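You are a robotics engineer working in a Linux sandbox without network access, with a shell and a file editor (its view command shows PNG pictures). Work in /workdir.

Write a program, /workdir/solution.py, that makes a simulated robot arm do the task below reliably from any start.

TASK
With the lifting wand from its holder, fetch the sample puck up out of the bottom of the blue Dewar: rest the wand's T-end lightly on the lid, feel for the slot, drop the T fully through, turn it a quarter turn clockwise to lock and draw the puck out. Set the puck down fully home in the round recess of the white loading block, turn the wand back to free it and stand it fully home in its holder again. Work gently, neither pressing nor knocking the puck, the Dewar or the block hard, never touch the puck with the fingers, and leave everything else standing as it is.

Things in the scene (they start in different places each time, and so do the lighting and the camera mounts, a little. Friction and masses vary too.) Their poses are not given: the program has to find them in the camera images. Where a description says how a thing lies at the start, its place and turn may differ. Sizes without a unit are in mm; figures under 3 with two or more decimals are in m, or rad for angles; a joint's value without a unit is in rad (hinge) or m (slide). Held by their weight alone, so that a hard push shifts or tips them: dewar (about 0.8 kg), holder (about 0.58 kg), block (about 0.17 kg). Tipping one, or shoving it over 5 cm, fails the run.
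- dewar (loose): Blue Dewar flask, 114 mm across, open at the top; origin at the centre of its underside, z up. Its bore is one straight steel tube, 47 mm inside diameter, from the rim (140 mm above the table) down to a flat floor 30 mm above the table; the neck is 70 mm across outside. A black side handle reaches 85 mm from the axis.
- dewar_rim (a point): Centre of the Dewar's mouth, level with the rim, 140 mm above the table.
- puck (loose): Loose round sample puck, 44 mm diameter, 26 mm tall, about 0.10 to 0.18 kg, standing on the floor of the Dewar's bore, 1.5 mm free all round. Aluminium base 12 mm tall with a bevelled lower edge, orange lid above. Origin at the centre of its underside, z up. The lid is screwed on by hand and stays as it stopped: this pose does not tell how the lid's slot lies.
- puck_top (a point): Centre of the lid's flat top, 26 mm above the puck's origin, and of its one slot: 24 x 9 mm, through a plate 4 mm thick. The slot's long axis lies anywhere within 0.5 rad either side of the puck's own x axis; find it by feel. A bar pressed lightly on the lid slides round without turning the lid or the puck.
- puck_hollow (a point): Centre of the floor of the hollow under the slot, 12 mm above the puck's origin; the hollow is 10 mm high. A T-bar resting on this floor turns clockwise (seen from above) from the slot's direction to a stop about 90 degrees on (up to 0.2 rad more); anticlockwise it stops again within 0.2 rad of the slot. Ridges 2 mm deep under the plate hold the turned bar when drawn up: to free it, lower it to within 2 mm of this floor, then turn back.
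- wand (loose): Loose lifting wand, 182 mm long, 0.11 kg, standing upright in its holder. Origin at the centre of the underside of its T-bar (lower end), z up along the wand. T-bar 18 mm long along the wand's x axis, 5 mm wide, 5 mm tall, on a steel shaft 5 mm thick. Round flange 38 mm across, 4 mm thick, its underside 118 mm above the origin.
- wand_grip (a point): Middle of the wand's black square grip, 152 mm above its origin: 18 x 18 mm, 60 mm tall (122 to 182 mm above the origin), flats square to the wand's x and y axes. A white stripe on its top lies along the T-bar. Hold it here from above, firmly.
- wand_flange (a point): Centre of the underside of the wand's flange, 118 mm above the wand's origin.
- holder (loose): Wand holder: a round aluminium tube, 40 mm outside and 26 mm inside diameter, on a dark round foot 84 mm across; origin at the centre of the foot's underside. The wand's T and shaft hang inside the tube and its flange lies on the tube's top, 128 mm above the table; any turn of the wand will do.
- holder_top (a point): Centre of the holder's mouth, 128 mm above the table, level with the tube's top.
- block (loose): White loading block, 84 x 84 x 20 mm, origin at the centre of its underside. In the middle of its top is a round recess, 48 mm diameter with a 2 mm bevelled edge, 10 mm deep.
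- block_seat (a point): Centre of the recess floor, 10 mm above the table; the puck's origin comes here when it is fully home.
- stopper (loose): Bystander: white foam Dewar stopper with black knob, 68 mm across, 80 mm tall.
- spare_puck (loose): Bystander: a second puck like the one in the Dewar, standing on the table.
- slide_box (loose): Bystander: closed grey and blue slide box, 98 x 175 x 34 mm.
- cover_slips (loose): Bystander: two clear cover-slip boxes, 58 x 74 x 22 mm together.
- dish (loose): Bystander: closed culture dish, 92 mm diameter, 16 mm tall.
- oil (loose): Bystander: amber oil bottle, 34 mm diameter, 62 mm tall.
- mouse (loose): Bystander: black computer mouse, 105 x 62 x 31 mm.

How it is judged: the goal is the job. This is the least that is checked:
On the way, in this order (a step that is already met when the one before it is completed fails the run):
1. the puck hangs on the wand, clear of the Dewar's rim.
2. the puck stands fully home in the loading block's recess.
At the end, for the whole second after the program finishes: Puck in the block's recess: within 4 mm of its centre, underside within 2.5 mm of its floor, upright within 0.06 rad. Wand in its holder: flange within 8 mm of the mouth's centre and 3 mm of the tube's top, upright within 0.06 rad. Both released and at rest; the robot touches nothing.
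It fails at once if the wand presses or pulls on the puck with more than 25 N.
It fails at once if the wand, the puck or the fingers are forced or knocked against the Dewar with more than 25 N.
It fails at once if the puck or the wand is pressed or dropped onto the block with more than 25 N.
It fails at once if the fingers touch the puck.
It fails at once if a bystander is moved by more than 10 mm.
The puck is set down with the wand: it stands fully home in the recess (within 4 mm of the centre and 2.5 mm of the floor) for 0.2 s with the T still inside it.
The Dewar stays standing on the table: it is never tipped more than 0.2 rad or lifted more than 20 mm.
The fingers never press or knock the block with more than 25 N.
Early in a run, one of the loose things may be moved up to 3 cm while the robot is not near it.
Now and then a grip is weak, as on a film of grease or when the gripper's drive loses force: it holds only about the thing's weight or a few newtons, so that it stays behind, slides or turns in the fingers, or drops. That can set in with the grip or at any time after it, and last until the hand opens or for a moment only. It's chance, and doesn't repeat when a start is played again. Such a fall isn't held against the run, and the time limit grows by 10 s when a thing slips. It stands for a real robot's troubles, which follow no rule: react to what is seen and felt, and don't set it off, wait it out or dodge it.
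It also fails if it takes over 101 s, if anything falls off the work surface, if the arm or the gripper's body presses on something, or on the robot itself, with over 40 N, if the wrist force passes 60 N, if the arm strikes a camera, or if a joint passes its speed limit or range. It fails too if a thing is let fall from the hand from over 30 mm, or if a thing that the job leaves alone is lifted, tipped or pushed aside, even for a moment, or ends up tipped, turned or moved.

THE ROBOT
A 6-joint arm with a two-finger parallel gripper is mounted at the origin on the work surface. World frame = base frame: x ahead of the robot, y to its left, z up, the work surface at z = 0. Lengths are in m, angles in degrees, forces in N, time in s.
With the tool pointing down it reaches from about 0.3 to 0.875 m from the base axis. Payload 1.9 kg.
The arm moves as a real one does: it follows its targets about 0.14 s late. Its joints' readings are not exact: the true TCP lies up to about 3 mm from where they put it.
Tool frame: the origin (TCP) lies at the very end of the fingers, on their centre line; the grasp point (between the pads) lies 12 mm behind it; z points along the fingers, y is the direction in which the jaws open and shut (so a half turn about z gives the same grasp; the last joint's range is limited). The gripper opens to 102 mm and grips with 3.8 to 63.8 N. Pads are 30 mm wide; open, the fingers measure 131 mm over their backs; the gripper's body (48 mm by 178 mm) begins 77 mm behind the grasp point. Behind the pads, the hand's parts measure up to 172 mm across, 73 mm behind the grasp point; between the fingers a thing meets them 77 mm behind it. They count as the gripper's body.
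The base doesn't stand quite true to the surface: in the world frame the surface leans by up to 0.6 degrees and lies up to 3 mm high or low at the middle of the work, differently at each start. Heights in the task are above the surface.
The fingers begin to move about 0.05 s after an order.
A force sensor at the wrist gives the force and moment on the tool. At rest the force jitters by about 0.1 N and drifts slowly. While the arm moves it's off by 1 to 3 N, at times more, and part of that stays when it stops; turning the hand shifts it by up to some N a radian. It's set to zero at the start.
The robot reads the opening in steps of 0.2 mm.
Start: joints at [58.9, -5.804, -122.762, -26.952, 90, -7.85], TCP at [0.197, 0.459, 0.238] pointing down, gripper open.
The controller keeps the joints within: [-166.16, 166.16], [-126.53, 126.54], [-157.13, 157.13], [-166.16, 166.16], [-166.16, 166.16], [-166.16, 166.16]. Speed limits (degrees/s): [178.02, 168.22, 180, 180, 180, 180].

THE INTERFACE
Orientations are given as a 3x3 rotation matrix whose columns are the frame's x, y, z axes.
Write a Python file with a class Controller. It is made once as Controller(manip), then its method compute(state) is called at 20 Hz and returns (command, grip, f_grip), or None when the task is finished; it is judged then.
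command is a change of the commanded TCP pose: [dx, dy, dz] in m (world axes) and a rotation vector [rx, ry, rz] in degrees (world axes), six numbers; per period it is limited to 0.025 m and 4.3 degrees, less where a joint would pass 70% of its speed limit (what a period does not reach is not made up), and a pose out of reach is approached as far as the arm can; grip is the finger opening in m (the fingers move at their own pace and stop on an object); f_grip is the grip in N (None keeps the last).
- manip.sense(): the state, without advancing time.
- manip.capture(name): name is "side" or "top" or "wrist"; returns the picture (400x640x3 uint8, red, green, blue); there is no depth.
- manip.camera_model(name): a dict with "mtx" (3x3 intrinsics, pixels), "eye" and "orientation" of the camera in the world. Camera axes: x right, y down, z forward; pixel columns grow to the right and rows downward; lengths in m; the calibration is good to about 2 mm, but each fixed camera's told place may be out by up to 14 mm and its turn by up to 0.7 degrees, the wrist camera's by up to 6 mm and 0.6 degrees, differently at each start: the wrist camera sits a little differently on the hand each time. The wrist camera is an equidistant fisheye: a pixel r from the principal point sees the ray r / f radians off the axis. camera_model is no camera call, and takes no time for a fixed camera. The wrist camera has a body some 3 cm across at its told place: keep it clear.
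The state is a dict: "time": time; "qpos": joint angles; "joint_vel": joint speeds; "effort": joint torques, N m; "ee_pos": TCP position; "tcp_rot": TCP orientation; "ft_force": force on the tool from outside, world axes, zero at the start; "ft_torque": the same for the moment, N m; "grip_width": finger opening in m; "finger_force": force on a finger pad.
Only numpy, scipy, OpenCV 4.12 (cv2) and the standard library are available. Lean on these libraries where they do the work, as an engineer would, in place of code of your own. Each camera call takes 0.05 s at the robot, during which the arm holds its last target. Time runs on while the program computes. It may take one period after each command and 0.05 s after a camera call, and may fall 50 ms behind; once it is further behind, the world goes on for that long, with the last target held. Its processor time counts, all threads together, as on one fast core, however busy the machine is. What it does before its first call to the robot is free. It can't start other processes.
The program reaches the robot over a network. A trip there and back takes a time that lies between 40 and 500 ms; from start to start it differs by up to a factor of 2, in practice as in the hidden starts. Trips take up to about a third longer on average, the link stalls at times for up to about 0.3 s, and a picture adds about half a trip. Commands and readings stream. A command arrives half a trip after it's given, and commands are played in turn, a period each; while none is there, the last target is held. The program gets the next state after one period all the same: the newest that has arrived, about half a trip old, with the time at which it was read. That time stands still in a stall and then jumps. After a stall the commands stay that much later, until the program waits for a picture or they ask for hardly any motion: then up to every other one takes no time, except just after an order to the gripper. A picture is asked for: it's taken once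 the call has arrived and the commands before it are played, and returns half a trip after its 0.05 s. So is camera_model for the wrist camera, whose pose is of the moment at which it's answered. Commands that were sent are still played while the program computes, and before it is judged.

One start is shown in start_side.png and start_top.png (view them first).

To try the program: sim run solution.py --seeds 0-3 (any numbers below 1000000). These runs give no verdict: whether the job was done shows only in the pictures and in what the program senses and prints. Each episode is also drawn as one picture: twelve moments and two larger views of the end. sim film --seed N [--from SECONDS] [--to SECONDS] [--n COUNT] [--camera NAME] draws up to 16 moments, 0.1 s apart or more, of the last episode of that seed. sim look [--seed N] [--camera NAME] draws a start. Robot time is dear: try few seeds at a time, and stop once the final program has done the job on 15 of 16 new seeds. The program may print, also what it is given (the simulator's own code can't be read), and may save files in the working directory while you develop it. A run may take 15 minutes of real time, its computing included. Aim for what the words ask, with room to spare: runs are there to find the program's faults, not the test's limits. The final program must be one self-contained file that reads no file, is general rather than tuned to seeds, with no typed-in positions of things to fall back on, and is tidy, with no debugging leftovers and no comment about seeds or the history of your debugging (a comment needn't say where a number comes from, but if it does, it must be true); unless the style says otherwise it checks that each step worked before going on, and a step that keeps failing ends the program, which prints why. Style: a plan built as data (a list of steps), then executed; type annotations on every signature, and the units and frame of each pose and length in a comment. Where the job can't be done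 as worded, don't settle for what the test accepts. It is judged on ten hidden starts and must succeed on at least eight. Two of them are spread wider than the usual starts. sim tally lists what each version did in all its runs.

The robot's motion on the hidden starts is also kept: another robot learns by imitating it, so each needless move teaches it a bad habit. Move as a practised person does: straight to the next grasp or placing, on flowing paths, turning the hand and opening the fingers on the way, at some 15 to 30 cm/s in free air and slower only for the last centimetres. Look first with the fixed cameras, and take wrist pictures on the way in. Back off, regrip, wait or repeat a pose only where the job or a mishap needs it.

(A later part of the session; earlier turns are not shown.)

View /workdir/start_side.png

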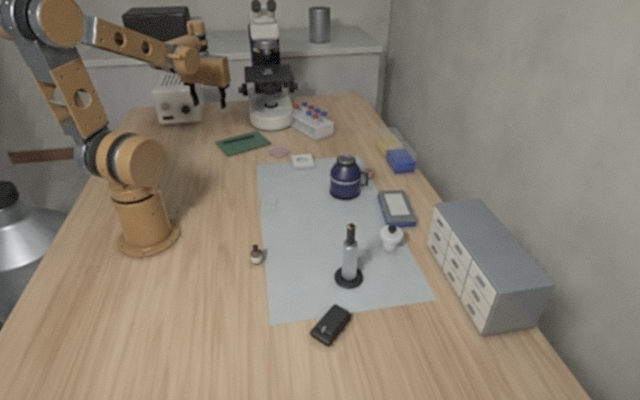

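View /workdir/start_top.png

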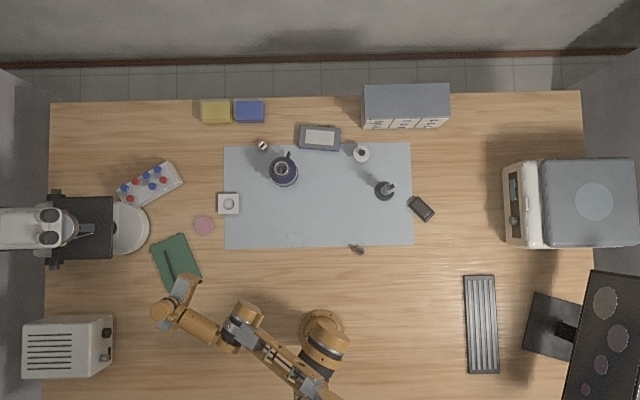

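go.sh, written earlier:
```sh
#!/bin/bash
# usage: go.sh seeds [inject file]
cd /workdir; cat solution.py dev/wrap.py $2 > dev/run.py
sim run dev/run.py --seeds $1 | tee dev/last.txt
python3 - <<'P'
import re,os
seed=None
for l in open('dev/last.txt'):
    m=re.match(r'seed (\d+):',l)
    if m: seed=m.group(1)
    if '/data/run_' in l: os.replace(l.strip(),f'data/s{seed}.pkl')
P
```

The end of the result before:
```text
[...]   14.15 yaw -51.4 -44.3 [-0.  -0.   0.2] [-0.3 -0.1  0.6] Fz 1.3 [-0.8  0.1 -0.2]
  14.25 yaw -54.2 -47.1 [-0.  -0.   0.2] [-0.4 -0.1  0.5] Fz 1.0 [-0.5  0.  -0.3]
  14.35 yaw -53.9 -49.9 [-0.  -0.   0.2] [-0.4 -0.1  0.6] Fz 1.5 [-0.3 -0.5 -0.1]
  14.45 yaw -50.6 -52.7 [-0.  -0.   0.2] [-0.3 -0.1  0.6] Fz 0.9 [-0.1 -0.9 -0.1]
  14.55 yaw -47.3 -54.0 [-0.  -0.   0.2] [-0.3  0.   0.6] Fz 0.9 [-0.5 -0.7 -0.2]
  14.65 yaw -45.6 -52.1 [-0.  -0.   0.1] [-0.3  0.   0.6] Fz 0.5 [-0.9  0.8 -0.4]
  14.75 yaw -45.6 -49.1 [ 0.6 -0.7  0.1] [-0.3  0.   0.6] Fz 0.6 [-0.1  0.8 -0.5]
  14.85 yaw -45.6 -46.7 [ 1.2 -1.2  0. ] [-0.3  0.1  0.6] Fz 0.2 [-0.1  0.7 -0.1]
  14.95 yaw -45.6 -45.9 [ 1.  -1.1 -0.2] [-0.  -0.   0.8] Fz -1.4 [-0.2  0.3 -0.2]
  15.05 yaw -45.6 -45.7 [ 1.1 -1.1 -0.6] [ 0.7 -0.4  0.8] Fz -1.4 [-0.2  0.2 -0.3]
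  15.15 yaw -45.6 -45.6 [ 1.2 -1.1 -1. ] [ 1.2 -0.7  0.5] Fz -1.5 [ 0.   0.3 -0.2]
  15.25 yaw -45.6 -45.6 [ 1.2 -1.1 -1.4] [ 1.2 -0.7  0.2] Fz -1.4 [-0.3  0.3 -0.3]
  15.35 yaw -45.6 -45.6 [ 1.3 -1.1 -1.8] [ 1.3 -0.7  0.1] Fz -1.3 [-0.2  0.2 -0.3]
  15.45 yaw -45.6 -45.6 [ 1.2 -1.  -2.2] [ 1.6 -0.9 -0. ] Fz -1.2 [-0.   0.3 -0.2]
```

```bash
cd /workdir; sed -i 's/m=(P@A\[:,0\]>-.004)|(kk==k)/m=P[:,0]<9/' dev/t13.py; python3 dev/t13.py 1 2 3 4 5 6 7 8 9 10; sed -n '/^class Controller/,$p' solution.py
```

```text
1 lid-look in tool [-0.3  0.7 -0. ] world [ 0.2 -0.8  0. ] 0.55
2 lid-look in tool [0.5 0.2 0. ] world [0.5 0.  0. ] 0.50
3 lid-look in tool [ 1.   0.2 -0. ] world [1.  0.2 0. ] 0.62
4 lid-look in tool [ 0.7 -0.1  0. ] world [0.5 0.5 0. ] 0.53
5 lid-look in tool [ 0.9 -0.6  0. ] world [1.  0.5 0. ] 0.47
6 lid-look in tool [ 0.1 -0.5  0. ] world [0.  0.5 0. ] 0.56
7 lid-look in tool [-0.4 -0.4 -0. ] world [-0.5  0.   0. ] 0.53
8 lid-look in tool [0.7 0.3 0. ] world [0.7 0.3 0. ] 0.57
9 lid-look in tool [1.4 0.3 0. ] world [1. 1. 0.] 0.55
10 lid-look in tool [ 0.6 -1.3  0. ] world [1. 1. 0.] 0.51
class Controller:
    def __init__(self, manip: Any) -> None:
        self.manip = manip
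        self.state: dict[str, Any] = {}
        self.job = self.run(PLAN)
        self.pose = np.zeros(5)  # commanded
        self.sag = np.zeros(3)  # measured minus commanded place at rest
        self.jaws = 0.102
        self.hold = Hold()
        self.holding = False
        self.hold_seen = False  # the hold has been measured since the jaws closed
        self.weak = False  # the grip has slipped or lost force since the jaws closed
        self.unloaded = 0.0  # vertical force reading with the wand touching nothing
        self.mount = (np.zeros(3), np.eye(3))  # wrist camera's place and axes, tool frame
        self.mtx = np.eye(3)
        self.places: dict[str, Array] = {}  # each thing's axis, at the height of the surface there
        self.felt: dict[str, Array] = {}  # points of the surface whose height is known by touch
        self.grasped_at = np.zeros(3)  # the tip when the jaws last closed
        self.spares: dict[str, Array] = {}  # the top camera's second choices
        self.slot = Found(ORIGIN, 0.0, 0.0)  # its angle is the yaw that lines up the T-bar
        self.puck_offset = np.zeros(3)  # hanging puck's centre from the tip, tool frame

    def compute(self, state: dict[str, Any]) -> Optional[tuple[Array, float, float]]:
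        if not self.state:
            place, axes = state["ee_pos"], state["tcp_rot"]
            self.pose = np.r_[place + axes @ self.hold.tip(), bearing(axes[:, 0]), 0.0]
        else:
            place, axes = self.commanded_tcp()
        self.state = state
        try:
            next(self.job)
        except StopIteration:
            return None
        new_place, new_axes = self.commanded_tcp()
        turn = Rotation.from_matrix(new_axes @ axes.T).as_rotvec(degrees=True)
        return np.r_[new_place - place, turn], self.jaws, GRIP_FORCE

    def run(self, plan: Sequence[Step]) -> Action:
        """Execute the plan, going back after a setback and stopping if a step keeps failing."""
        names = [step.name for step in plan]
        failures: Counter[str] = Counter()
        index, rescuing = 0, False
        while index < len(plan):
            step = plan[index]
            try:
                if rescuing:
                    thing, tip_z, resume = step.rescue
                    yield from self.take_wand(thing, tip_z)
                    index, rescuing = names.index(resume), False
                else:
                    yield from getattr(self, step.action)(*step.args)
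                    index += 1
            except Setback as setback:
                print(f"{self.state['time']:.1f} s, {step.name}: {setback}")
                failures[step.name] += 1
                rescuing = rescuing or isinstance(setback, WandLost)
                if failures[step.name] >= MAX_TRIES or (rescuing and step.rescue is None):
                    print(f"Stopping: could not {step.name}, because {setback}.")
                    return
                if not rescuing:
                    index = names.index(setback.resume or step.retry or step.name)
        print(f"Done at {self.state['time']:.1f} s.")

    # ------------------------------------------------------------ sensing

    def commanded_tcp(self) -> tuple[Array, Array]:
        axes = tool_axes(*self.pose[3:])
        return self.pose[:3] - self.sag - axes @ self.hold.tip(), axes

    def tip(self) -> Array:
        """The tip's measured place."""
        return self.state["ee_pos"] + self.state["tcp_rot"] @ self.hold.tip()

    def load(self) -> float:
        """Upward force on the wand."""
        return float(self.state["ft_force"][2] - self.unloaded)

    def set_hold(self, hold: Hold) -> None:
        """Change where the tip is taken to be, without moving the hand."""
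        self.pose[:3] += tool_axes(*self.pose[3:]) @ (hold.tip() - self.hold.tip())
        self.hold = hold

    def photograph(self) -> View:
        """A wrist picture, in the world frame."""
        picture = self.manip.capture("wrist")
        self.state = self.manip.sense()
        place, axes = self.state["ee_pos"], self.state["tcp_rot"]
        return View.of(picture, self.mtx, place + axes @ self.mount[0], axes @ self.mount[1], True)

    def in_hand(self, view: View) -> View:
        return replace(view, eye=self.mount[0], axes=self.mount[1])

    def to_tool(self, point: Array) -> Array:
        return self.state["tcp_rot"].T @ (point - self.state["ee_pos"])

    def track_wand(self, view: View, tip: Optional[Array] = None) -> None:
        """See whether the wand has moved in the fingers; `tip` is where its tip is known to be."""
        allowed = 0.0025 if self.hold_seen else 0.008
        hold = find_hold(self.in_hand(view), self.hold, allowed, None if tip is None else self.to_tool(tip))
        moved = abs(hold.slide - self.hold.slide) > allowed or hold.tilt != self.hold.tilt
        if moved:
            print(f"{self.state['time']:.1f} s: the wand has slipped in the fingers")
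        if moved or not self.hold_seen:
            self.set_hold(hold)
        self.weak, self.hold_seen = self.weak or moved, True

    def sight_tip(self, view: View) -> None:
        """Track the wand while its T-bar is in plain sight, which also shows a slight lean."""
        self.track_wand(view)
        offset = find_bar_end(self.in_hand(view), self.hold)
        if offset is not None:
            leaning = self.hold._replace(tilt=self.hold.tilt + np.degrees(offset / GRIP_AT))
            self.set_hold(find_hold(self.in_hand(view), leaning, np.inf, None))

    def surface(self, point: Array) -> Array:
        """The point of the surface under `point`, from a plane through the heights felt so far."""
        def terms(p: Array) -> Array:
            return np.array([0.003, 0.006 * (p[0] - 0.55), 0.006 * p[1]])  # likely height and slopes
        felt = np.array(list(self.felt.values())).reshape(-1, 3)
        a = np.array([terms(p) for p in felt]).reshape(-1, 3)
        weights = np.linalg.solve(a.T @ a + 0.001 ** 2 * np.eye(3), a.T @ felt[:, 2])
        return at_height(point, terms(point) @ weights)

    def look(self) -> Action:
        """Let the hand come to rest in free air and return a wrist view."""
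        yield from self.wait(0.2)
        view = self.photograph()
        self.unloaded = self.state["ft_force"][2]
        return view

    def hanging_puck(self, view: View) -> Optional[Found]:
        """The slot of the puck on the wand, or None if nothing hangs there."""
        lid = self.tip() + (HOLLOW_DEPTH - HANG) * UP
        slot = find_slot(view, lid, 0.024, self.pose[3] + np.arange(78, 115, 6))
        orange = orange_share(view, slot.place)
        return slot if 0.03 < orange < 0.25 and slot.score > 0.5 else None

    # ------------------------------------------------------------ moving

    def tick(self) -> Action:
        """One period, watching the grip."""
        yield
        if not self.holding:
            return
        if self.state["grip_width"] < GRIP_SIDE - 0.005:
            self.holding = False
            raise WandLost("the wand has left the fingers")
        if self.state["finger_force"] < 0.8 * GRIP_FORCE and not self.weak:
            print(f"{self.state['time']:.1f} s: the grip has lost force")
            self.weak = True

    def wait(self, duration: float) -> Action:
        for _ in range(round(duration / PERIOD)):
            yield from self.tick()

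    def upright(self, tip: Array, yaw: Optional[float] = None) -> Array:
        """The pose that holds the wand upright with its tip at `tip`."""
        return np.r_[tip, self.pose[3] if yaw is None else yaw, -self.hold.tilt]

    def nearest_yaw(self, angle: float, place: Array, clockwise: float, anticlockwise: float) -> float:
        """The nearest yaw along the line `angle` that leaves the wrist room to turn at `place`."""
        def cost(yaw: float) -> float:
            turn = yaw - bearing(place)
            excess = max(0.0, turn + anticlockwise - WRIST_RANGE, clockwise - turn - WRIST_RANGE)
            return 100 * excess + abs(yaw - self.pose[3])
        return min((wrap(angle, 180) + 180 * k for k in (-1, 0, 1)), key=cost)

    def split(self, goal: Array, vertical_speed: float) -> tuple[Stroke, Stroke, Stroke]:
        """The way to the pose `goal` as a vertical stroke, a horizontal one and a turn."""
        change = goal - self.pose
        return (Stroke.of(change * [0, 0, 1, 0, 0], vertical_speed),
                Stroke.of(change * [1, 1, 0, 0, 0], FREE_SPEED), Stroke.of(change * [0, 0, 0, 1, 1], FREE_SPEED))

    def move(self, *strokes: Stroke, halt: Callable[[], bool] = lambda: False) -> Action:
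        """Follow overlapping strokes as one path, keeping off the base; returns False if halted."""
        start = self.pose.copy()
        inner = min(INNER_RADIUS, *(np.linalg.norm(p[:2]) for p in (start, start + sum(s.change for s in strokes))))
        most = BUMP_FORCE + max(self.load(), 0.0)
        for time in np.arange(PERIOD, max(s.begin + s.duration for s in strokes) + PERIOD, PERIOD):
            if halt():
                return False
            self.pose = start + sum(s.share(time) * s.change for s in strokes)
            self.pose[:2] *= max(1.0, inner / np.linalg.norm(self.pose[:2]))
            yield from self.tick()
            force = self.load()
            if not -BUMP_FORCE < force < most:
                self.pose[2] = self.tip()[2] + np.sign(force) * 0.004
                yield from self.wait(0.4)
                raise Setback(f"the hand met a force of {force:.0f} N")
        return True

    def go(self, goal: Array, speed: float) -> Action:
        """Straight to the pose `goal`."""
        yield from self.move(Stroke.of(goal - self.pose, speed))

    def ascend(self, goal: Array, clear: float, speed: float, halt: Callable[[], bool] = lambda: False) -> Action:
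        """Up and over to the pose `goal`, going straight up until the tip is at the height `clear`."""
        rise, across, turn = self.split(goal, speed)
        begin = rise.time_to(clear - self.pose[2])
        duration = max(across.duration, turn.duration)
        together = [s._replace(begin=begin, duration=duration, ramp=min(RAMP, duration / 2)) for s in (across, turn)]
        if begin == 0 and duration > rise.duration:
            rise = together[0]._replace(change=rise.change)
        return (yield from self.move(rise, *together, halt=halt))

    def descend(self, goal: Array, entry: float) -> Action:
        """Over and down to the pose `goal`, going straight down once the tip is at the height `entry`."""
        fall, across, turn = self.split(goal, BORE_SPEED)
        begin = max(0.0, across.duration - fall.time_to(self.pose[2] - entry), turn.duration - fall.duration)
        yield from self.move(fall._replace(begin=begin), across, turn)

    def creep(self, expected: float, lowest: float, threshold: float) -> Action:
        """Lower the tip gently, as far as `lowest`; returns whether it came to rest on something.

        The speed falls as the tip nears the height `expected`, and the command is never far ahead
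        of the arm, so that a slow link does not harden the touch.
        """
        aim, last, recoil = self.pose[:2].copy(), self.state, 0.0008
        while self.pose[2] > lowest:
            speed = CREEP_SPEED + 1.4 * np.clip(self.pose[2] - expected - 0.0015, 0.0, 0.008)
            far_ahead = self.tip()[2] - self.pose[2] > 0.0012 + 0.4 * speed
            self.pose[2] -= PERIOD * speed * (0.3 if far_ahead else 1.0)
            yield from self.tick()
            elapsed = self.state["time"] - last["time"]
            if elapsed <= 0:
                continue
            steady = np.linalg.norm(self.state["ee_pos"] - last["ee_pos"]) < 0.02 * elapsed
            last = self.state
            if self.load() > (threshold if steady else threshold + 3.0):
                self.pose[2] += recoil + min(self.load(), 5.0) / STIFFNESS + 0.3 * (speed - CREEP_SPEED)
                recoil /= 2
                yield from self.wait(0.25)
                if self.load() > 0.7 * threshold:
                    return True
            elif steady:
                self.unloaded += 0.1 * self.load()
                self.sag[:2] += 0.08 * (self.tip()[:2] - aim)
        return False

    def feel(self, path: Sequence[tuple[Array, float]]) -> Action:
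        """Slide the lightly resting T-bar along a path of (x and y, yaw) until it sinks into an opening.

        Returns the yaw at which it did, or None.
        """
        centre, top, light = path[0][0], self.tip()[2], 0
        for i, (place, yaw) in enumerate(path):
            self.pose[:2], self.pose[3] = place, yaw
            self.pose[2] += np.clip(2e-5 * (self.load() - REST_FORCE), -1e-4, 2e-4)
            yield from self.tick()
            light = light + 1 if self.load() < 0.3 * REST_FORCE else 0
            if light == 2:
                felt, light = yaw + wrap(bearing(self.state["tcp_rot"][:, 0]) - yaw, 360), 0
                out = path[max(i - 4, 0)][0] - centre  # where the lagging arm was
                if out.any():  # the opening's middle lies a little further out
                    self.pose[:2] = centre + out * (1 + 0.001 / np.linalg.norm(out))
                if not (yield from self.creep(top, top - 0.0028, 1.2)):
                    return felt
        return None

    def touch_down(self, height: float, margin: float, threshold: float) -> Action:
        """Creep until the tip rests within `margin` of `height`; returns a wrist view taken there."""
        touched = yield from self.creep(height, height - margin - 0.002, threshold)
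        view = self.photograph()
        self.track_wand(view, self.tip())
        error = self.tip()[2] - height
        if abs(error) > margin or not (touched or self.weak):
            raise Setback(f"the wand found no rest at the right height ({1e3 * error:+.0f} mm)")
        return view

    def close_jaws(self) -> Action:
        self.jaws = 0.0
        for _ in range(25):
            yield
            if self.state["finger_force"] > 0.8 * GRIP_FORCE:
                break
        if abs(self.state["grip_width"] - GRIP_SIDE) > 0.0025:
            raise WandLost("the jaws did not close on the flats of the grip")
        self.holding, self.hold_seen, self.weak = True, False, False
        self.grasped_at = self.tip()

    def open_jaws(self, width: float) -> Action:
        self.holding, self.jaws = False, width
        for _ in range(30):
            yield
            if self.state["grip_width"] > JAWS_LOOSE - 0.003:
                return
        raise Setback("the jaws did not open")

    def regrip(self) -> Action:
        """Take a fresh hold of the wand while it stands upright, caged between the fingers."""
        tip = self.tip()
        yield from self.open_jaws(JAWS_LOOSE)
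        self.set_hold(Hold())
        yield from self.go(self.upright(tip), BORE_SPEED)
        yield from self.wait(0.1)
        yield from self.close_jaws()
        self.set_hold(find_lean(self.in_hand(self.photograph()), self.to_tool(tip)))
        self.hold_seen = True
        yield from self.go(self.upright(self.pose[:3]), BORE_SPEED)

    # ------------------------------------------------------------ the steps

    def survey(self) -> Action:
        """Find the things with the top camera and measure how the wrist camera is mounted."""
        self.unloaded = self.state["ft_force"][2]
        model = self.manip.camera_model("top")
        top = View.of(self.manip.capture("top"), model["mtx"], model["eye"], model["orientation"], False)
        picture, model = self.manip.capture("wrist"), self.manip.camera_model("wrist")
        place, axes = self.manip.sense()["ee_pos"], self.manip.sense()["tcp_rot"]
        self.mtx = model["mtx"]
        eye, turn, score = calibrate_mount(View.of(
            picture, self.mtx, axes.T @ (model["eye"] - place), axes.T @ model["orientation"], True))
        if score < 0.6:
            yield
            raise Setback("the hand's outline is not seen")
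        self.mount = (eye, turn)
        for name, (best, spare) in survey_table(top).items():
            self.places[name], self.spares[name] = best, spare

    def not_seen(self, thing: str) -> Setback:
        """Switch to the top camera's other choice for a thing that is not where it was expected."""
        self.places[thing], self.spares[thing] = self.spares[thing], self.places[thing]
        return Setback(f"the {thing} is not seen")

    def take_wand(self, thing: str, tip_z: float) -> Action:
        """Grasp the wand that stands in `thing`, with the T-bar along the tool's x axis."""
        first = self.state["grip_width"] > JAWS_OPEN + 0.02
        self.holding, self.jaws = False, JAWS_OPEN
        self.set_hold(Hold())
        base = self.places[thing] + tip_z * UP
        yaw = bearing(base) if first else self.pose[3]
        above = self.upright(base + LOOK_ABOVE * UP - LOOK_BACK["wand"] * heading(yaw), yaw)
        yield from self.ascend(above, tip_z + TOP_AT - Hold().tip()[2] + 0.02, FREE_SPEED)
        view = yield from self.look()
        if thing == "holder":
            foot = find_foot(view, base)
            if foot.score < 0.45:
                raise self.not_seen(thing)
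            error = at_height(foot.place - base, 0.0)
            self.places[thing] = at_height(foot.place, self.places[thing][2])
            if first:  # the top camera is out by about as much for the other things
                self.places["dewar"] = self.places["dewar"] + 0.8 * error
                self.places["block"] = self.places["block"] + 0.8 * error
            top = find_grip_top(view, at_height(foot.place, tip_z + TOP_AT), 0.012)
            base = at_height(top.place, tip_z)
        else:
            top = find_grip_top(view, base + TOP_AT * UP, 0.045)
        if top.score < 0.5:
            raise Setback("the wand's grip is not seen")
        if thing == "holder":
            yaw = self.nearest_yaw(top.angle, base, 0.0, 0.0)
        else:
            yaw += wrap(top.angle - yaw, 90)
        lean = np.degrees(np.arcsin((top.place - base) @ heading(yaw) / TOP_AT))
        yield from self.descend(np.r_[base, yaw, -lean], tip_z + 0.05)
        yield from self.wait(0.1)
        yield from self.close_jaws()

    def carry(self, source: str, thing: str) -> Action:
        """Draw the wand up out of `source` and take it to where the wrist camera sees `thing` well.

        If the grip goes weak while the tip is still inside, the wand is set back and gripped anew.
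        """
        place, start = self.places[thing], self.pose[:3].copy()
        yaw = LAND_TURN if thing == "dewar" else self.pose[3]
        room = LOCK_TURN if thing == "block" else 0.0
        yaw = float(np.clip(yaw, bearing(place) - WRIST_RANGE + 10, bearing(place) + WRIST_RANGE - room - 10))
        clear = RIM_Z + (0.025 if thing == "block" else 0.0)
        standing = source != "block" and start[2] < LID_Z and np.linalg.norm((start - self.places[source])[:2]) < 0.01
        for _ in range(MAX_TRIES):
            goal = self.upright(at_height(place, CARRY_Z) - LOOK_BACK[thing] * heading(yaw), yaw)
            if (yield from self.ascend(goal, clear, BORE_SPEED,
                                       lambda: standing and self.weak and self.pose[2] < MOUTH_Z - 0.01)):
                return
            if self.pose[2] > start[2] + 0.001:
                self.track_wand((yield from self.look()))
                yield from self.go(self.upright(at_height(start, min(self.pose[2], start[2] + 0.008))), BORE_SPEED)
                yield from self.touch_down(start[2], 0.008, 2.4)
            yield from self.regrip()
        raise Setback("the grip stays weak")

    def sight_dewar(self) -> Action:
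        view = yield from self.look()
        self.sight_tip(view)
        if not self.felt and not self.weak:
            self.felt["holder"] = self.grasped_at - (self.hold.slide + STOWED_TIP_Z) * UP
        expected = self.surface(self.places["dewar"])
        rim = find_rim(view, expected + RIM_Z * UP)
        if rim.score < 0.5:
            raise self.not_seen("dewar")
        self.places["dewar"] = rim.place - RIM_Z * UP
        lid = self.places["dewar"] + LID_Z * UP
        self.slot = find_slot(view, lid, 0.004, np.arange(0, 180, 7.5))
        if self.slot.score < 0.55:
            if np.linalg.norm(self.places["dewar"] - expected) > 0.005:
                raise Setback("the lid is hidden by the rim")
            self.slot = Found(lid, 0.0, 0.0)

    def rest_on_lid(self) -> Action:
        place = self.slot.place
        if self.slot.score:
            angle = self.nearest_yaw(self.slot.angle, place, LOCK_TURN, LAND_TURN)
            self.slot = self.slot._replace(angle=angle)
            yaw = angle + LAND_TURN
        else:
            yaw = bearing(place) + WRIST_RANGE - 15
        margin = 0.009
        yield from self.descend(self.upright(place + margin * UP, yaw), RIM_Z + 0.005)
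        yield from self.touch_down(place[2], margin, 1.2)

    def feel_for_slot(self) -> Action:
        """Turn the resting T-bar clockwise until it sinks in; failing that, slide it about."""
        centre, first, lid = self.pose[:2].copy(), self.pose[3], self.tip()[2]
        seen = self.slot.score > 0
        span = LAND_TURN + 10 if seen else 190.0
        path = [(centre, first - a) for a in np.arange(0, span, FEEL_SPEED * PERIOD)]
        if seen:
            path += [(centre, yaw) for yaw in np.linspace(first - span, self.slot.angle, 7)]
            path += search_path(centre, self.slot.angle)
        felt = yield from self.feel(path)
        if felt is None:
            raise Setback("the slot is not felt")
        felt -= 7  # the bar sinks in before it is quite in line
        angle = self.slot.angle if seen and abs(felt - self.slot.angle) < 20 else felt
        self.slot = Found(at_height(self.pose, lid), angle, 1.0)

    def drop_through(self) -> Action:
        floor = self.slot.place - HOLLOW_DEPTH * UP
        yield from self.go(self.upright(floor + 0.002 * UP, self.slot.angle), 0.025)
        yield from self.touch_down(floor[2], 0.0025, 1.2)
        self.places["dewar"] = self.felt["dewar"] = self.tip() - (LID_Z - HOLLOW_DEPTH) * UP

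    def turn_bar(self, place: Array, yaw: float) -> Action:
        """Turn the T-bar in the hollow, with its weight just off the floor."""
        goal = self.upright(at_height(place, self.pose[2] + 0.0005 + max(self.load(), 0.0) / STIFFNESS), yaw)
        yield from self.move(*self.split(goal, BORE_SPEED))
        for _ in range(15):
            if abs(wrap(bearing(self.state["tcp_rot"][:, 0]) - yaw, 360)) < 4:
                return
            yield from self.tick()
        raise Setback("the wand did not turn all the way")

    def lock(self) -> Action:
        yield from self.turn_bar(self.pose[:3], self.slot.angle - LOCK_TURN)

    def sight_block(self) -> Action:
        view = yield from self.look()
        slot = self.hanging_puck(view)
        if slot is None:
            raise Setback("no puck hangs on the wand", "carry the wand to the Dewar")
        self.track_wand(view, slot.place)
        slot = find_slot(view, self.tip() + (HOLLOW_DEPTH - HANG) * UP, 0.005, [slot.angle])
        self.puck_offset = at_height(slot.place - self.tip(), 0.0)
        block = find_block(view, self.surface(self.places["block"]) + BLOCK_Z * UP, SEARCH)
        if block.score < 0.45:
            raise self.not_seen("block")
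        self.places["block"] = block.place - BLOCK_Z * UP

    def seat_puck(self) -> Action:
        """Lower the puck into the recess until the T-bar rests on the floor of its hollow."""
        goal = self.places["block"] + SEATED_TIP_Z * UP - self.puck_offset
        margin = 0.014
        yield from self.descend(self.upright(at_height(goal, min(self.pose[2], goal[2] + margin))), RIM_Z + 0.02)
        view = yield from self.touch_down(goal[2], margin, 2.4)
        block = find_block(view, self.places["block"] + BLOCK_Z * UP, 0.01)
        if block.score > 0.45:
            self.places["block"] = block.place - BLOCK_Z * UP
        slot = find_slot(view, self.tip() + HOLLOW_DEPTH * UP, 0.006, self.pose[3] + np.arange(-12, 115, 6))
        if slot.score < 0.5:
            slot = Found(self.places["block"], self.pose[3] + 96, 0.0)
        self.slot = slot
        high = self.tip()[2] - self.places["block"][2] - SEATED_TIP_Z
        aside = np.linalg.norm((slot.place - self.places["block"])[:2])
        if high > 0.008 or (high > 0.003 and aside > 0.003):
            self.puck_offset = at_height(slot.place - self.tip(), 0.0)
            yield from self.go(self.upright(self.pose[:3] + 0.012 * UP), BORE_SPEED)
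            raise Setback("the puck stands on the edge of the recess")
        self.places["block"] = at_height(self.places["block"], self.tip()[2] - SEATED_TIP_Z)
        self.felt["block"] = self.places["block"]

    def unlock(self) -> Action:
        yield from self.turn_bar(self.slot.place, self.slot.angle)

    def draw_free(self) -> Action:
        """Raise the T-bar through the slot, weighing whether the puck comes along."""
        loads, floor = [], self.pose[2]
        while self.pose[2] < floor + 0.021:
            self.pose[2] += 0.03 * PERIOD
            yield from self.tick()
            loads.append(self.load())
        if np.median(loads[-4:]) < np.median(loads[2:8]) - 0.6:
            view = yield from self.look()
            lid = self.tip() + (HOLLOW_DEPTH - HANG) * UP
            stayed = at_height(self.slot.place, floor + HOLLOW_DEPTH)
            hanging, standing = (find_slot(view, p, 0.002, [self.slot.angle]).score for p in (lid, stayed))
            if hanging > standing + 0.1:
                raise Setback("the puck still hangs on the wand")

    def sight_holder(self) -> Action:
        view = yield from self.look()
        if self.hanging_puck(view) is not None:
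            raise Setback("the puck still hangs on the wand", "carry the puck to the block")
        self.sight_tip(view)
        foot = find_foot(view, self.places["holder"])
        if foot.score < 0.45:
            raise Setback("the holder is not seen")
        self.places["holder"] = self.surface(foot.place)
        mouth = find_mouth(view, self.places["holder"] + MOUTH_Z * UP)
        if mouth.score < 0.5:
            raise Setback("the holder's mouth is not seen")
        self.places["holder"] = mouth.place - MOUTH_Z * UP

    def enter_holder(self) -> Action:
        """Ease the T-bar into the holder's mouth, feeling for it if the bar meets the tube's top."""
        mouth = self.places["holder"] + MOUTH_Z * UP
        yield from self.descend(self.upright(mouth + 0.004 * UP), mouth[2] + 0.008)
        if (yield from self.creep(-np.inf, mouth[2] - 0.007, 1.5)):
            if (yield from self.feel(search_path(self.pose[:2].copy(), self.pose[3]))) is None:
                raise Setback("the holder's mouth is not felt")
            self.places["holder"] = at_height(self.pose, self.places["holder"][2])

    def stand_wand(self) -> Action:
        goal = self.places["holder"] + STOWED_TIP_Z * UP
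        margin = 0.006
        yield from self.go(self.upright(at_height(goal, min(self.pose[2], goal[2] + margin))), BORE_SPEED)
        if not (yield from self.creep(goal[2], goal[2] - margin - 0.002, 1.2)):
            self.track_wand(self.photograph(), self.tip())
        if abs(self.tip()[2] - goal[2]) > margin:
            raise Setback("the flange found no rest on the holder")

    def let_go(self) -> Action:
        """Open, lift the hand clear and see that the wand stays standing in the holder."""
        top = self.tip() + TOP_AT * UP
        yield from self.open_jaws(JAWS_OPEN)
        self.set_hold(Hold())
        yield from self.go(np.r_[top[:2], STOWED_TIP_Z + 0.08, self.pose[3:]], FREE_SPEED)
        found = find_grip_top((yield from self.look()), top, 0.02)
        if found.score < 0.5 or np.linalg.norm(found.place - top) > 0.008:
            raise WandLost("the wand does not stand upright in its holder")
```

```bash
cd /workdir; python3 - <<'E'
import sys; sys.path.insert(0,'dev')
from ld import *
import numpy as np
for l in load(10)['log'][::90]:
    st=l[0]; p=st['ee_pos']; print(np.round(st['qpos'],1), round(solution.bearing(p)-np.degrees(np.arcsin(.069/np.hypot(*p[:2])))-solution.bearing(st['tcp_rot'][:,0]),1))
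from ed import Ed
e=Ed()
e.rep('''WRIST_RANGE = 158.0  # how far the yaw may differ from the bearing of the hand from the base
''','''ARM_OFFSET = 0.069  # of the hand to the left of the plane in which the first joint points
WRIST_RANGE = 158.0  # how far the last joint is turned from its middle at most
''')
e.between('def wrap(','def wrap(','''def neutral_yaw(point: Array) -> float:
    """The yaw at which the last joint is in the middle of its range, with the hand over `point`."""
    return bearing(point) - float(np.degrees(np.arcsin(ARM_OFFSET / np.linalg.norm(point[:2]))))


''')
e.rep("turn = yaw - bearing(place)","turn = yaw - neutral_yaw(place)")
e.rep("        yaw = float(np.clip(yaw, bearing(place) - WRIST_RANGE + 10, bearing(place) + WRIST_RANGE - room - 10))\n","        middle = neutral_yaw(place)\n        yaw = float(np.clip(yaw, middle - WRIST_RANGE + 5, middle + WRIST_RANGE - room - 5))\n")
e.rep("yaw = bearing(place) + WRIST_RANGE - 15","yaw = neutral_yaw(place) + WRIST_RANGE - 15")
e.between('def find_rim(','def find_slot(','''def find_rim(view: View, near: Array, reach: float, side: Array = ORIGIN) -> Found:
    """The Dewar's bright steel rim, at the height of `near`; only its half towards `side`, if given."""
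    points, tangents = ring(0.0232, 0.0278)
    shown = points @ side > -0.004
    rough = scan(view, near, reach, 0.0015, lambda _: (points[shown], tangents[shown]))
    return scan(view, rough.place, 0.002, 0.0004, lambda _: (points[shown], tangents[shown]), faint=0.015)


''')
e.rep("find_rim(view, expected + RIM_Z * UP)","find_rim(view, expected + RIM_Z * UP, SEARCH)")
e.rep('''        yield from self.touch_down(place[2], margin, 1.2)
''','''        view = yield from self.touch_down(place[2], margin, 1.2)
        # From close by, the rim shows how far the arm's readings have strayed on the way down.
        expected = at_height(self.places["dewar"], self.tip()[2] + RIM_Z - LID_Z)
        rim = find_rim(view, expected, 0.003, heading(yaw))
        stray = np.clip(rim.place - expected, -0.002, 0.002) if rim.score > 0.6 else ORIGIN
        self.slot = self.slot._replace(place=place + stray)
''')
e.rep("centre, first, lid = self.pose[:2].copy(), self.pose[3], self.tip()[2]","centre, first, lid = self.slot.place[:2], self.pose[3], self.tip()[2]")
e.rep('''            yield from self.tick()
            light = light + 1''','''            yield from self.tick()
            reached = path[max(i - 5, 0)][0]  # where the lagging arm should be by now
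            if i >= 5:
                self.sag[:2] += 0.05 * (self.tip()[:2] - reached)
            light = light + 1''')
e.rep("out = path[max(i - 4, 0)][0] - centre  # where the lagging arm was","out = reached - centre")
e.between('    def look(','    # ------------------------------------------------------------ moving','''    def look(self) -> Action:
        """Let the hand come to rest in free air and return a wrist view."""
        for _ in range(MAX_TRIES):
            yield from self.wait(0.2)
            view = self.photograph()
            if np.abs(self.state["joint_vel"]).max() < 3.0:  # degrees/s
                break
        shortfall = self.tip() - self.pose[:3]
        if np.linalg.norm(shortfall) > 0.006:  # the arm has not followed some command in full
            self.sag, self.pose[:3] = self.sag + shortfall, self.tip()
        self.unloaded = self.state["ft_force"][2]
        return view

    def hanging_puck(self, view: View, reach: float) -> tuple[Found, bool]:
        """The best slot within `reach` of where a hanging puck has it, and whether orange lies round it."""
        lid = self.tip() + (HOLLOW_DEPTH - HANG) * UP
        slot = find_slot(view, lid, reach, self.pose[3] + np.arange(0, 120, 7.5))
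        return slot, orange_share(view, slot.place) > 0.02

''')
e.between('    def sight_block(','    def draw_free(','''    def sight_block(self) -> Action:
        view = yield from self.look()
        slot, orange = self.hanging_puck(view, 0.024)
        if slot.score < (0.45 if orange else 0.8):
            raise Setback("no puck hangs on the wand", "carry the wand to the Dewar")
        self.track_wand(view, slot.place)
        self.slot = find_slot(view, self.tip() + (HOLLOW_DEPTH - HANG) * UP, 0.005, [slot.angle])
        self.puck_offset = at_height(self.slot.place - self.tip(), 0.0)
        block = find_block(view, self.surface(self.places["block"]) + BLOCK_Z * UP, SEARCH)
        if block.score < 0.45:
            raise self.not_seen("block")
        self.places["block"] = block.place - BLOCK_Z * UP

    def seat_puck(self) -> Action:
        """Lower the puck into the recess until the T-bar rests on the floor of its hollow."""
        block = self.places["block"]
        goal, margin = block + SEATED_TIP_Z * UP - self.puck_offset, 0.014
        yield from self.descend(self.upright(at_height(goal, min(self.pose[2], goal[2] + margin))), RIM_Z + 0.02)
        view = yield from self.touch_down(goal[2], margin, 2.4)
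        slot = find_slot(view, self.tip() + HOLLOW_DEPTH * UP, 0.006, self.slot.angle + np.arange(-18, 19, 6))
        self.slot = slot if slot.score > 0.5 else self.slot._replace(place=block)
        high, aside = self.tip()[2] - goal[2], np.linalg.norm((self.slot.place - block)[:2])
        if high > 0.008 or (high > 0.004 and aside > 0.003):
            raise Setback("the puck stands on the edge of the recess")
        self.places["block"] = self.felt["block"] = at_height(block, self.tip()[2] - SEATED_TIP_Z)

    def unlock(self) -> Action:
        if self.weak:
            yield from self.regrip()
        yield from self.turn_bar(self.slot.place, self.slot.angle)
        if self.weak:
            yield from self.regrip()

''')
e.rep('''        if self.hanging_puck(view) is not None:
''','''        slot, orange = self.hanging_puck(view, 0.005)
        if orange and slot.score > 0.7:
''')
e.rep('Step("seat the puck", "seat_puck", rescue=LOCKED_IN_BLOCK)','Step("seat the puck", "seat_puck", (), "carry the puck to the block", LOCKED_IN_BLOCK)')
e.rep('("holder", STOWED_TIP_Z)),','("holder", STOWED_TIP_Z), rescue=IN_HOLDER),')
e.rep('''        first = self.state["grip_width"] > JAWS_OPEN + 0.02
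''','''        first = self.grasped_at is None
''')
e.rep("self.grasped_at = np.zeros(3)  #","self.grasped_at: Optional[Array] = None  #")
e.rep('''            if first:  # the top camera is out by about as much for the other things
''','''            if first and np.linalg.norm(error) < 0.03:  # the top camera is out by as much for the rest
''')
e.rep('''        lean = np.degrees(np.arcsin((top.place - base) @ heading(yaw) / TOP_AT))
''','''        lean = np.degrees(np.arcsin((top.place - base) @ heading(yaw) / TOP_AT))
        self.jaws = min(JAWS_OPEN + 2 * abs((top.place - base) @ heading(yaw + 90)), JAWS_WIDE)
''')
e.rep("JAWS_OPEN, JAWS_LOOSE, GRIP_FORCE = 0.060, 0.028, 60.0","JAWS_WIDE, JAWS_OPEN, JAWS_LOOSE = 0.102, 0.060, 0.028\nGRIP_FORCE = 60.0")
e.rep("self.jaws = 0.102","self.jaws = JAWS_WIDE")
e.save()
E
(cat dev/inj.py; echo "CASES={(440,12):('carry_block',1.3,'pulse'),(564,-256):('carry_block',1.0,'drive'),(580,-276):('draw_free',0.0,'grease'),(552,264):('carry_dewar',1.4,'pulse')}") > dev/i1.py
dev/go.sh 3,8,9,10 dev/i1.py; python3 dev/txt.py 3 8 9 10 | grep -v -e orange -e calib -e survey -e find_foot
```

```text
[  58.9   -5.8 -122.8  -26.9   90.    -7.9] -7.9
[  28.1   16.5 -101.1  -27.7   89.9   66.4] 66.3
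[-31.7  18.5 -99.7 -28.3  90.1 -11.3] -11.3
[ -31.8   20.2 -101.4  -31.9   89.9   20.3] 20.2
[ -31.8   21.6 -101.6  -32.9   89.7  106.4] 106.2
[-31.8  14.6 -93.1 -17.5  89.9 115.8] 115.7
[ -11.6   15.3 -114.5  -39.8   89.9  135.9] 135.8
[   5.8   -0.5 -103.8  -13.4   89.9   60.7] 60.5
[  27.9   22.8 -105.6  -38.4   90.6   82.9] 83.0
seed 3: ran (40.82 s, 0.4 s of it while the program computed)
  peaks (forces smoothed over 0.04 s; joint_speed as a share of its limit): {'wrist_N': 6.27, 'joint_speed': 0.4}
  printed:
    CASE ('carry_dewar', 1.4, 'pulse')
    INJECT 7.4583
    8.2 s: the grip has lost force
    9.6 s: the wand has slipped in the fingers
    20.9 s: the grip has lost force
    Done at 39.4 s.
    /workdir/data/run_1799216118847507_-1883318.pkl
seed 8: ran (39.27 s, 0.41 s of it while the program computed)
  peaks (forces smoothed over 0.04 s; joint_speed as a share of its limit): {'wrist_N': 5.56, 'joint_speed': 0.4}
  printed:
    CASE ('carry_block', 1.3, 'pulse')
    INJECT 18.7667
    20.0 s: the wand has slipped in the fingers
    31.5 s: the wand has slipped in the fingers
    Done at 37.9 s.
    /workdir/data/run_1799216118897525_-1854755.pkl
seed 9: ran (37.09 s, 0.36 s of it while the program computed)
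  peaks (forces smoothed over 0.04 s; joint_speed as a share of its limit): {'wrist_N': 5.15, 'joint_speed': 0.4}
  printed:
    CASE ('carry_block', 1.0, 'drive')
    INJECT 17.6833
    17.8 s: the grip has lost force
    Done at 35.8 s.
    /workdir/data/run_1799216118954280_-1842560.pkl
seed 10: ran (42.28 s, 0.41 s of it while the program computed)
  peaks (forces smoothed over 0.04 s; joint_speed as a share of its limit): {'wrist_N': 5.78, 'joint_speed': 0.44}
  printed:
    CASE ('draw_free', 0.0, 'grease')
    INJECT 26.9083
    28.3 s, carry the wand to its holder: the wand has left the fingers
    30.9 s: the grip has lost force
    33.1 s: the grip has lost force
    Done at 40.9 s.
    /workdir/data/run_1799216118882442_-1566376.pkl
seed 3 drawn, picture: /workdir/pics/film_28_3.png
seed 8 drawn, picture: /workdir/pics/film_28_8.png
seed 9 drawn, picture: /workdir/pics/film_28_9.png
seed 10 drawn, picture: /workdir/pics/film_28_10.png
4 run
== 3
0.0 take_wand ('holder', 0.01) pose [197.2 459.2  98.3  66.8   0. ]
     find_grip_top [ 680.3 -221.6  192. ] 13.7 s=0.93 (20ms)
6.0 carry ('holder', 'dewar') pose [ 680.3 -221.6   10.    13.7    0. ]
9.2 sight_dewar () pose [499.4 255.5 180.   25.    0. ]
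     find_hold 8.0 0.0 0.0 fit 0.22 (8ms)
     find_bar_end 0.001399999999999989 (0ms)
     find_hold 8.8 0.5 0.0 fit 0.22 (4ms)
     find_rim [548.6 277.  140. ] 0.0 s=0.98 (4ms)
     find_slot [548.8 278.1  56. ] 2.3 s=0.93 (24ms)
9.6 rest_on_lid () pose [500.8 256.1 171.3  25.    0. ]
     creep -> True tip [549.3 278.4  53.2] load 2.3
     find_hold 8.8 0.5 0.0 fit 0.20 (0ms)
     find_rim [549.4 277.  136.9] 0.0 s=0.98 (7ms)
13.5 feel_for_slot () pose [548.8 278.1  53.4  27.3  -0.5]
     creep -> True tip [549.9 278.2  51.4] load 2.2
     creep -> False tip [548.7 278.3  50.5] load -0.3
15.8 drop_through () pose [549.6 278.1  50.1  10.5  -0.5]
     creep -> True tip [550.2 278.2  38.1] load 2.4
     find_hold 7.8 0.5 0.0 fit 0.21 (0ms)
18.0 lock () pose [549.6 278.1  38.1   2.3  -0.5]
19.8 carry ('dewar', 'block') pose [549.6 278.1  39.2 -99.7  -0.5]
19.8 regrip () pose [549.6 278.1  39.2 -99.7  -0.5]
     find_lean -0.4 -0.3 0.3 fit 0.24 (0ms)
21.1 regrip () pose [548.8 278.5  39.4 -99.7   0.3]
     find_lean -0.2 -0.4 0.9 fit 0.24 (0ms)
24.3 sight_block () pose [452.2  84.6 180.  -99.7   0.4]
     find_slot [453.6  84.7 188.8] -4.8 s=0.95 (28ms)
     find_hold -0.2 -0.4 0.9 fit 0.24 (0ms)
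     find_slot [453.5  84.7 188.8] -5.1 s=0.96 (12ms)
     find_block [468.2  51.6  16.8] 1.1 s=0.82 (44ms)
24.6 seat_puck () pose [452.2  84.6 180.  -99.7   0.4]
     creep -> True tip [467.6  51.6  17.8] load 3.5
     find_hold -0.2 -0.4 0.9 fit 0.23 (2ms)
     find_slot [467.8  52.1  31.8] -4.1 s=0.95 (12ms)
28.8 unlock () pose [466.8  51.8  17.9 -99.7   0.4]
30.6 draw_free () pose [467.8  52.1  18.9  -4.1   0.4]
31.3 carry ('block', 'holder') pose [467.8  52.1  39.9  -4.1   0.4]
33.7 sight_holder () pose [ 635.1 -216.8  180.    -4.1    0.4]
     find_slot [ 633.5 -215.3  190. ] -1.9 s=0.46 (20ms)
     find_hold 0.0 -0.4 0.9 fit 0.17 (0ms)
     find_bar_end -0.000400000000000008 (0ms)
     find_hold -0.2 -0.6 0.9 fit 0.17 (4ms)
     find_mouth [ 679.4 -221.1  124.7] 0.0 s=1.00 (8ms)
34.1 enter_holder () pose [ 634.7 -216.7  180.1   -4.1    0.4]
     creep -> False tip [ 679.4 -221.   120.9] load 0.5
35.6 stand_wand () pose [ 679.4 -221.1  117.3   -4.1    0.6]
     creep -> True tip [ 680.  -221.5    7. ] load 4.3
38.2 let_go () pose [ 679.4 -221.1    6.9   -4.1    0.6]
     find_grip_top [ 679.4 -220.9  189. ] -3.6 s=0.94 (27ms)
== 8
0.0 take_wand ('holder', 0.01) pose [197.  458.8  97.9  66.7   0. ]
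     find_grip_top [ 451.1 -317.5  192. ] 148.8 s=0.92 (20ms)
6.0 carry ('holder', 'dewar') pose [ 451.1 -317.5   10.   -31.2    0. ]
8.6 sight_dewar () pose [387.4   0.3 180.   25.    0. ]
     find_hold 0.3 0.0 0.0 fit 0.19 (0ms)
     find_bar_end -0.0006000000000000076 (3ms)
     find_hold 0.0 -0.2 0.0 fit 0.19 (0ms)
     find_rim [437.4  18.8 140.8] 0.0 s=0.97 (8ms)
     find_slot [436.   19.9  56.8] 17.7 s=0.85 (24ms)
9.0 rest_on_lid () pose [386.9   0.  180.   25.    0. ]
     creep -> True tip [436.5  19.6  56.6] load 4.0
     find_hold 0.3 -0.2 0.0 fit 0.19 (2ms)
     find_rim [438.5  19.5 140.6] 0.0 s=0.97 (4ms)
12.4 feel_for_slot () pose [436.   19.9  56.3  42.7   0.2]
     creep -> False tip [437.5  20.8  55. ] load 0.2
13.6 drop_through () pose [437.1  20.6  53.6  28.7   0.2]
     creep -> True tip [438.   20.6  42.9] load 5.2
     find_hold 0.0 -0.2 0.0 fit 0.19 (0ms)
15.6 lock () pose [437.1  20.6  42.5  17.7   0.2]
17.5 carry ('dewar', 'block') pose [437.1  20.6  43.8 -84.3   0.2]
19.6 sight_block () pose [581.5 181.7 180.  -84.3   0.2]
     find_slot [581.4 178.3 189.8] 11.4 s=0.96 (30ms)
     find_hold 6.5 0.8 0.0 fit 0.23 (8ms)
     find_slot [581.2 179.7 183.3] 11.3 s=0.96 (8ms)
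     find_block [597.1 159.9  20.8] 79.3 s=0.82 (48ms)
20.0 seat_puck () pose [581.8 178.9 173.5 -84.3   0.2]
     creep -> True tip [597.9 159.1  21. ] load 5.4
     find_hold 6.5 0.8 0.0 fit 0.23 (0ms)
     find_slot [596.7 160.1  35. ] 9.7 s=0.96 (13ms)
24.4 unlock () pose [596.9 159.2  20.5 -84.3  -0.8]
24.4 regrip () pose [596.9 159.2  20.5 -84.3  -0.8]
     find_lean 0.0 0.7 -2.4 fit 0.24 (0ms)
27.3 draw_free () pose [596.7 160.1  21.5   9.7  -0.7]
28.0 carry ('block', 'holder') pose [596.7 160.1  42.5   9.7  -0.7]
31.1 sight_holder () pose [ 403.6 -323.6  180.     9.7   -0.7]
     find_slot [ 400.8 -322.8  190.1] 10.4 s=0.47 (26ms)
     find_hold 1.0 -1.8 -2.4 fit 0.13 (7ms)
     find_bar_end 0.003799999999999985 (4ms)
     find_hold 2.5 -0.4 -2.4 fit 0.12 (0ms)
     find_mouth [ 449.9 -317.2  129.2] 0.0 s=1.00 (7ms)
31.5 enter_holder () pose [ 400.8 -324.1  177.5    9.7   -0.7]
     creep -> False tip [ 450.  -317.1  125.7] load 0.2
32.9 stand_wand () pose [ 449.9 -317.2  121.8    9.7    0.4]
     creep -> True tip [ 450.4 -317.8    7.5] load 3.2
36.6 let_go () pose [ 449.9 -317.2    7.1    9.7    0.4]
     find_grip_top [ 449.4 -317.2  189.5] 9.5 s=0.90 (24ms)
== 9
0.0 take_wand ('holder', 0.01) pose [197.  458.8  97.9  66.8   0. ]
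     find_grip_top [589.1 326.5 192. ] 2.1 s=0.89 (24ms)
4.6 carry ('holder', 'dewar') pose [589.1 326.5  10.    2.1   0. ]
8.2 sight_dewar () pose [ 492.2 -286.9  180.    25.     0. ]
     find_hold 2.8 0.0 0.0 fit 0.22 (0ms)
     find_bar_end -0.0020000000000000052 (0ms)
     find_hold 2.0 -0.8 0.0 fit 0.23 (4ms)
     find_rim [ 550.8 -258.3  139.6] 0.0 s=0.97 (4ms)
     find_slot [ 550.4 -257.    55.6] 29.6 s=0.74 (24ms)
8.6 rest_on_lid () pose [ 490.4 -287.8  178.    25.     0. ]
     creep -> True tip [ 550.7 -257.2   56.7] load 4.0
     find_hold 2.0 -0.8 0.0 fit 0.29 (2ms)
     find_rim [ 551.6 -257.5  140.7] 0.0 s=0.96 (5ms)
11.7 feel_for_slot () pose [ 550.4 -257.    56.5   54.6    0.8]
     creep -> False tip [ 551.6 -255.8   55.1] load -0.1
12.8 drop_through () pose [ 551.2 -256.2   53.7   43.4    0.8]
     creep -> True tip [ 552.  -256.3   43.2] load 4.6
     find_hold 2.0 -0.8 0.0 fit 0.26 (0ms)
14.8 lock () pose [ 551.2 -256.2   42.7   29.6    0.8]
16.7 carry ('dewar', 'block') pose [ 551.2 -256.2   44.3  -72.4    0.8]
18.7 sight_block () pose [ 637.2 -114.6  180.   -72.4    0.8]
     find_slot [ 637.8 -116.4  189.5] 25.9 s=0.92 (31ms)
     find_hold 2.0 -0.8 0.0 fit 0.27 (0ms)
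     find_slot [ 637.8 -116.4  189.5] 25.9 s=0.91 (12ms)
     find_block [ 668.3 -126.8   20.6] 70.4 s=0.82 (44ms)
19.1 seat_puck () pose [ 637.2 -114.6  180.   -72.4    0.8]
     creep -> True tip [ 668.2 -125.6   22. ] load 5.6
     find_hold 2.0 -0.8 0.0 fit 0.28 (0ms)
     find_slot [ 668.1 -127.    36. ] 24.6 s=0.95 (12ms)
23.2 unlock () pose [ 667.3 -125.7   21.5  -72.4    0.8]
23.2 regrip () pose [ 667.3 -125.7   21.5  -72.4    0.8]
     find_lean 0.4 -0.4 1.4 fit 0.28 (0ms)
26.2 draw_free () pose [ 668.1 -127.    22.2   24.6    0.4]
26.9 carry ('block', 'holder') pose [ 668.1 -127.    43.2   24.6    0.4]
29.7 sight_holder () pose [543.1 309.3 180.   24.6   0.4]
     find_slot [541.9 309.3 189.9] 27.2 s=0.35 (20ms)
     find_hold 1.0 -0.4 1.4 fit 0.19 (0ms)
     find_bar_end -8.673617379884035e-18 (0ms)
     find_hold 1.0 -0.4 1.4 fit 0.19 (0ms)
     find_mouth [586.6 328.5 127. ] 0.0 s=0.98 (6ms)
30.1 enter_holder () pose [543.1 309.3 179.4  24.6   0.4]
     creep -> False tip [586.4 328.8 123.7] load -0.3
31.6 stand_wand () pose [586.6 328.5 119.6  24.6   0.4]
     creep -> True tip [587.3 328.5   8.4] load 3.8
34.5 let_go () pose [586.6 328.5   8.   24.6   0.4]
     find_grip_top [587.6 329.3 190.4] 23.9 s=0.83 (24ms)
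== 10
0.0 take_wand ('holder', 0.01) pose [196.9 458.7  97.7  66.8   0. ]
     find_grip_top [524.  356.9 192. ] 141.5 s=0.87 (20ms)
4.5 carry ('holder', 'dewar') pose [524.  356.9  10.  -38.5   0. ]
8.3 sight_dewar () pose [ 524.2 -311.7  180.    25.     0. ]
     find_hold 3.3 0.0 0.0 fit 0.22 (0ms)
     find_bar_end -0.0006000000000000076 (0ms)
     find_hold 3.0 -0.2 0.0 fit 0.22 (0ms)
     find_rim [ 581.7 -281.2  139.3] 0.0 s=0.97 (8ms)
     find_slot [ 581.3 -280.1   55.3] 134.5 s=0.88 (25ms)
8.7 rest_on_lid () pose [ 523.7 -312.   177.    25.     0. ]
     creep -> True tip [ 581.7 -280.4   50.9] load 3.6
     find_hold 3.0 -0.2 0.0 fit 0.29 (0ms)
     find_rim [ 582.5 -280.   134.8] 0.0 s=0.87 (4ms)
13.2 feel_for_slot () pose [ 581.3 -280.1   50.4  -20.5    0.2]
     creep -> False tip [ 582.5 -278.9   49.3] load -0.2
14.5 drop_through () pose [ 582.1 -278.9   47.8  -37.3    0.2]
     creep -> True tip [ 582.7 -279.1   37.1] load 4.1
     find_hold 3.0 -0.2 0.0 fit 0.27 (0ms)
16.6 lock () pose [ 582.1 -278.9   36.5  -45.5    0.2]
18.4 carry ('dewar', 'block') pose [ 582.1 -278.9   37.9 -147.5    0.2]
20.8 sight_block () pose [ 589.9  -25.8  180.  -147.5    0.2]
     find_slot [591.  -25.9 190. ] -53.8 s=0.97 (30ms)
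     find_hold 2.8 -0.2 0.0 fit 0.25 (0ms)
     find_slot [591.  -25.9 190. ] -53.6 s=0.97 (11ms)
     find_block [583.8 -50.4  16.4] 82.7 s=0.82 (46ms)
21.1 seat_puck () pose [ 589.9  -25.8  180.  -147.5    0.2]
     creep -> True tip [583.  -50.9  18. ] load 4.6
     find_hold 3.0 -0.2 0.0 fit 0.25 (0ms)
     find_slot [583.4 -49.7  32. ] -56.2 s=0.96 (12ms)
25.2 unlock () pose [ 582.1  -50.4   17.4 -147.5    0.2]
26.9 draw_free () pose [583.4 -49.7  18.5 -56.2   0.2]
27.6 carry ('block', 'holder') pose [583.4 -49.7  39.5 -56.2   0.2]
28.3 take_wand ('block', 0.022) pose [583.4 -49.7 119.5 -56.2   0.2]
     find_grip_top [583.9 -50.6 200. ] 123.5 s=0.93 (41ms)
30.7 unlock () pose [583.8 -50.4  18.  -56.5  -0.1]
30.9 regrip () pose [583.4 -49.7  18.7 -56.2   0. ]
     find_lean 1.1 -0.2 0.0 fit 0.26 (3ms)
31.8 draw_free () pose [584.2 -50.5  18.1 -56.2   0.2]
32.5 carry ('block', 'holder') pose [584.2 -50.5  39.1 -56.2   0.2]
35.4 sight_holder () pose [495.  391.4 180.  -56.2   0.2]
     find_slot [494.5 392.5 190.2] -55.4 s=0.38 (22ms)
     find_hold 1.0 -0.2 0.0 fit 0.25 (0ms)
     find_bar_end -0.0006000000000000076 (0ms)
     find_hold 0.8 -0.4 0.0 fit 0.25 (0ms)
     find_mouth [524.2 357.3 125.9] 0.0 s=0.98 (8ms)
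35.7 enter_holder () pose [494.7 391.9 180.3 -56.2   0.2]
     creep -> False tip [524.  357.4 122.4] load 0.2
37.2 stand_wand () pose [524.2 357.3 118.5 -56.2   0.4]
     creep -> True tip [524.4 357.6   9.4] load 2.4
39.6 let_go () pose [524.2 357.3   9.  -56.2   0.4]
     find_grip_top [524.7 357.4 191.4] 123.5 s=0.93 (28ms)
```

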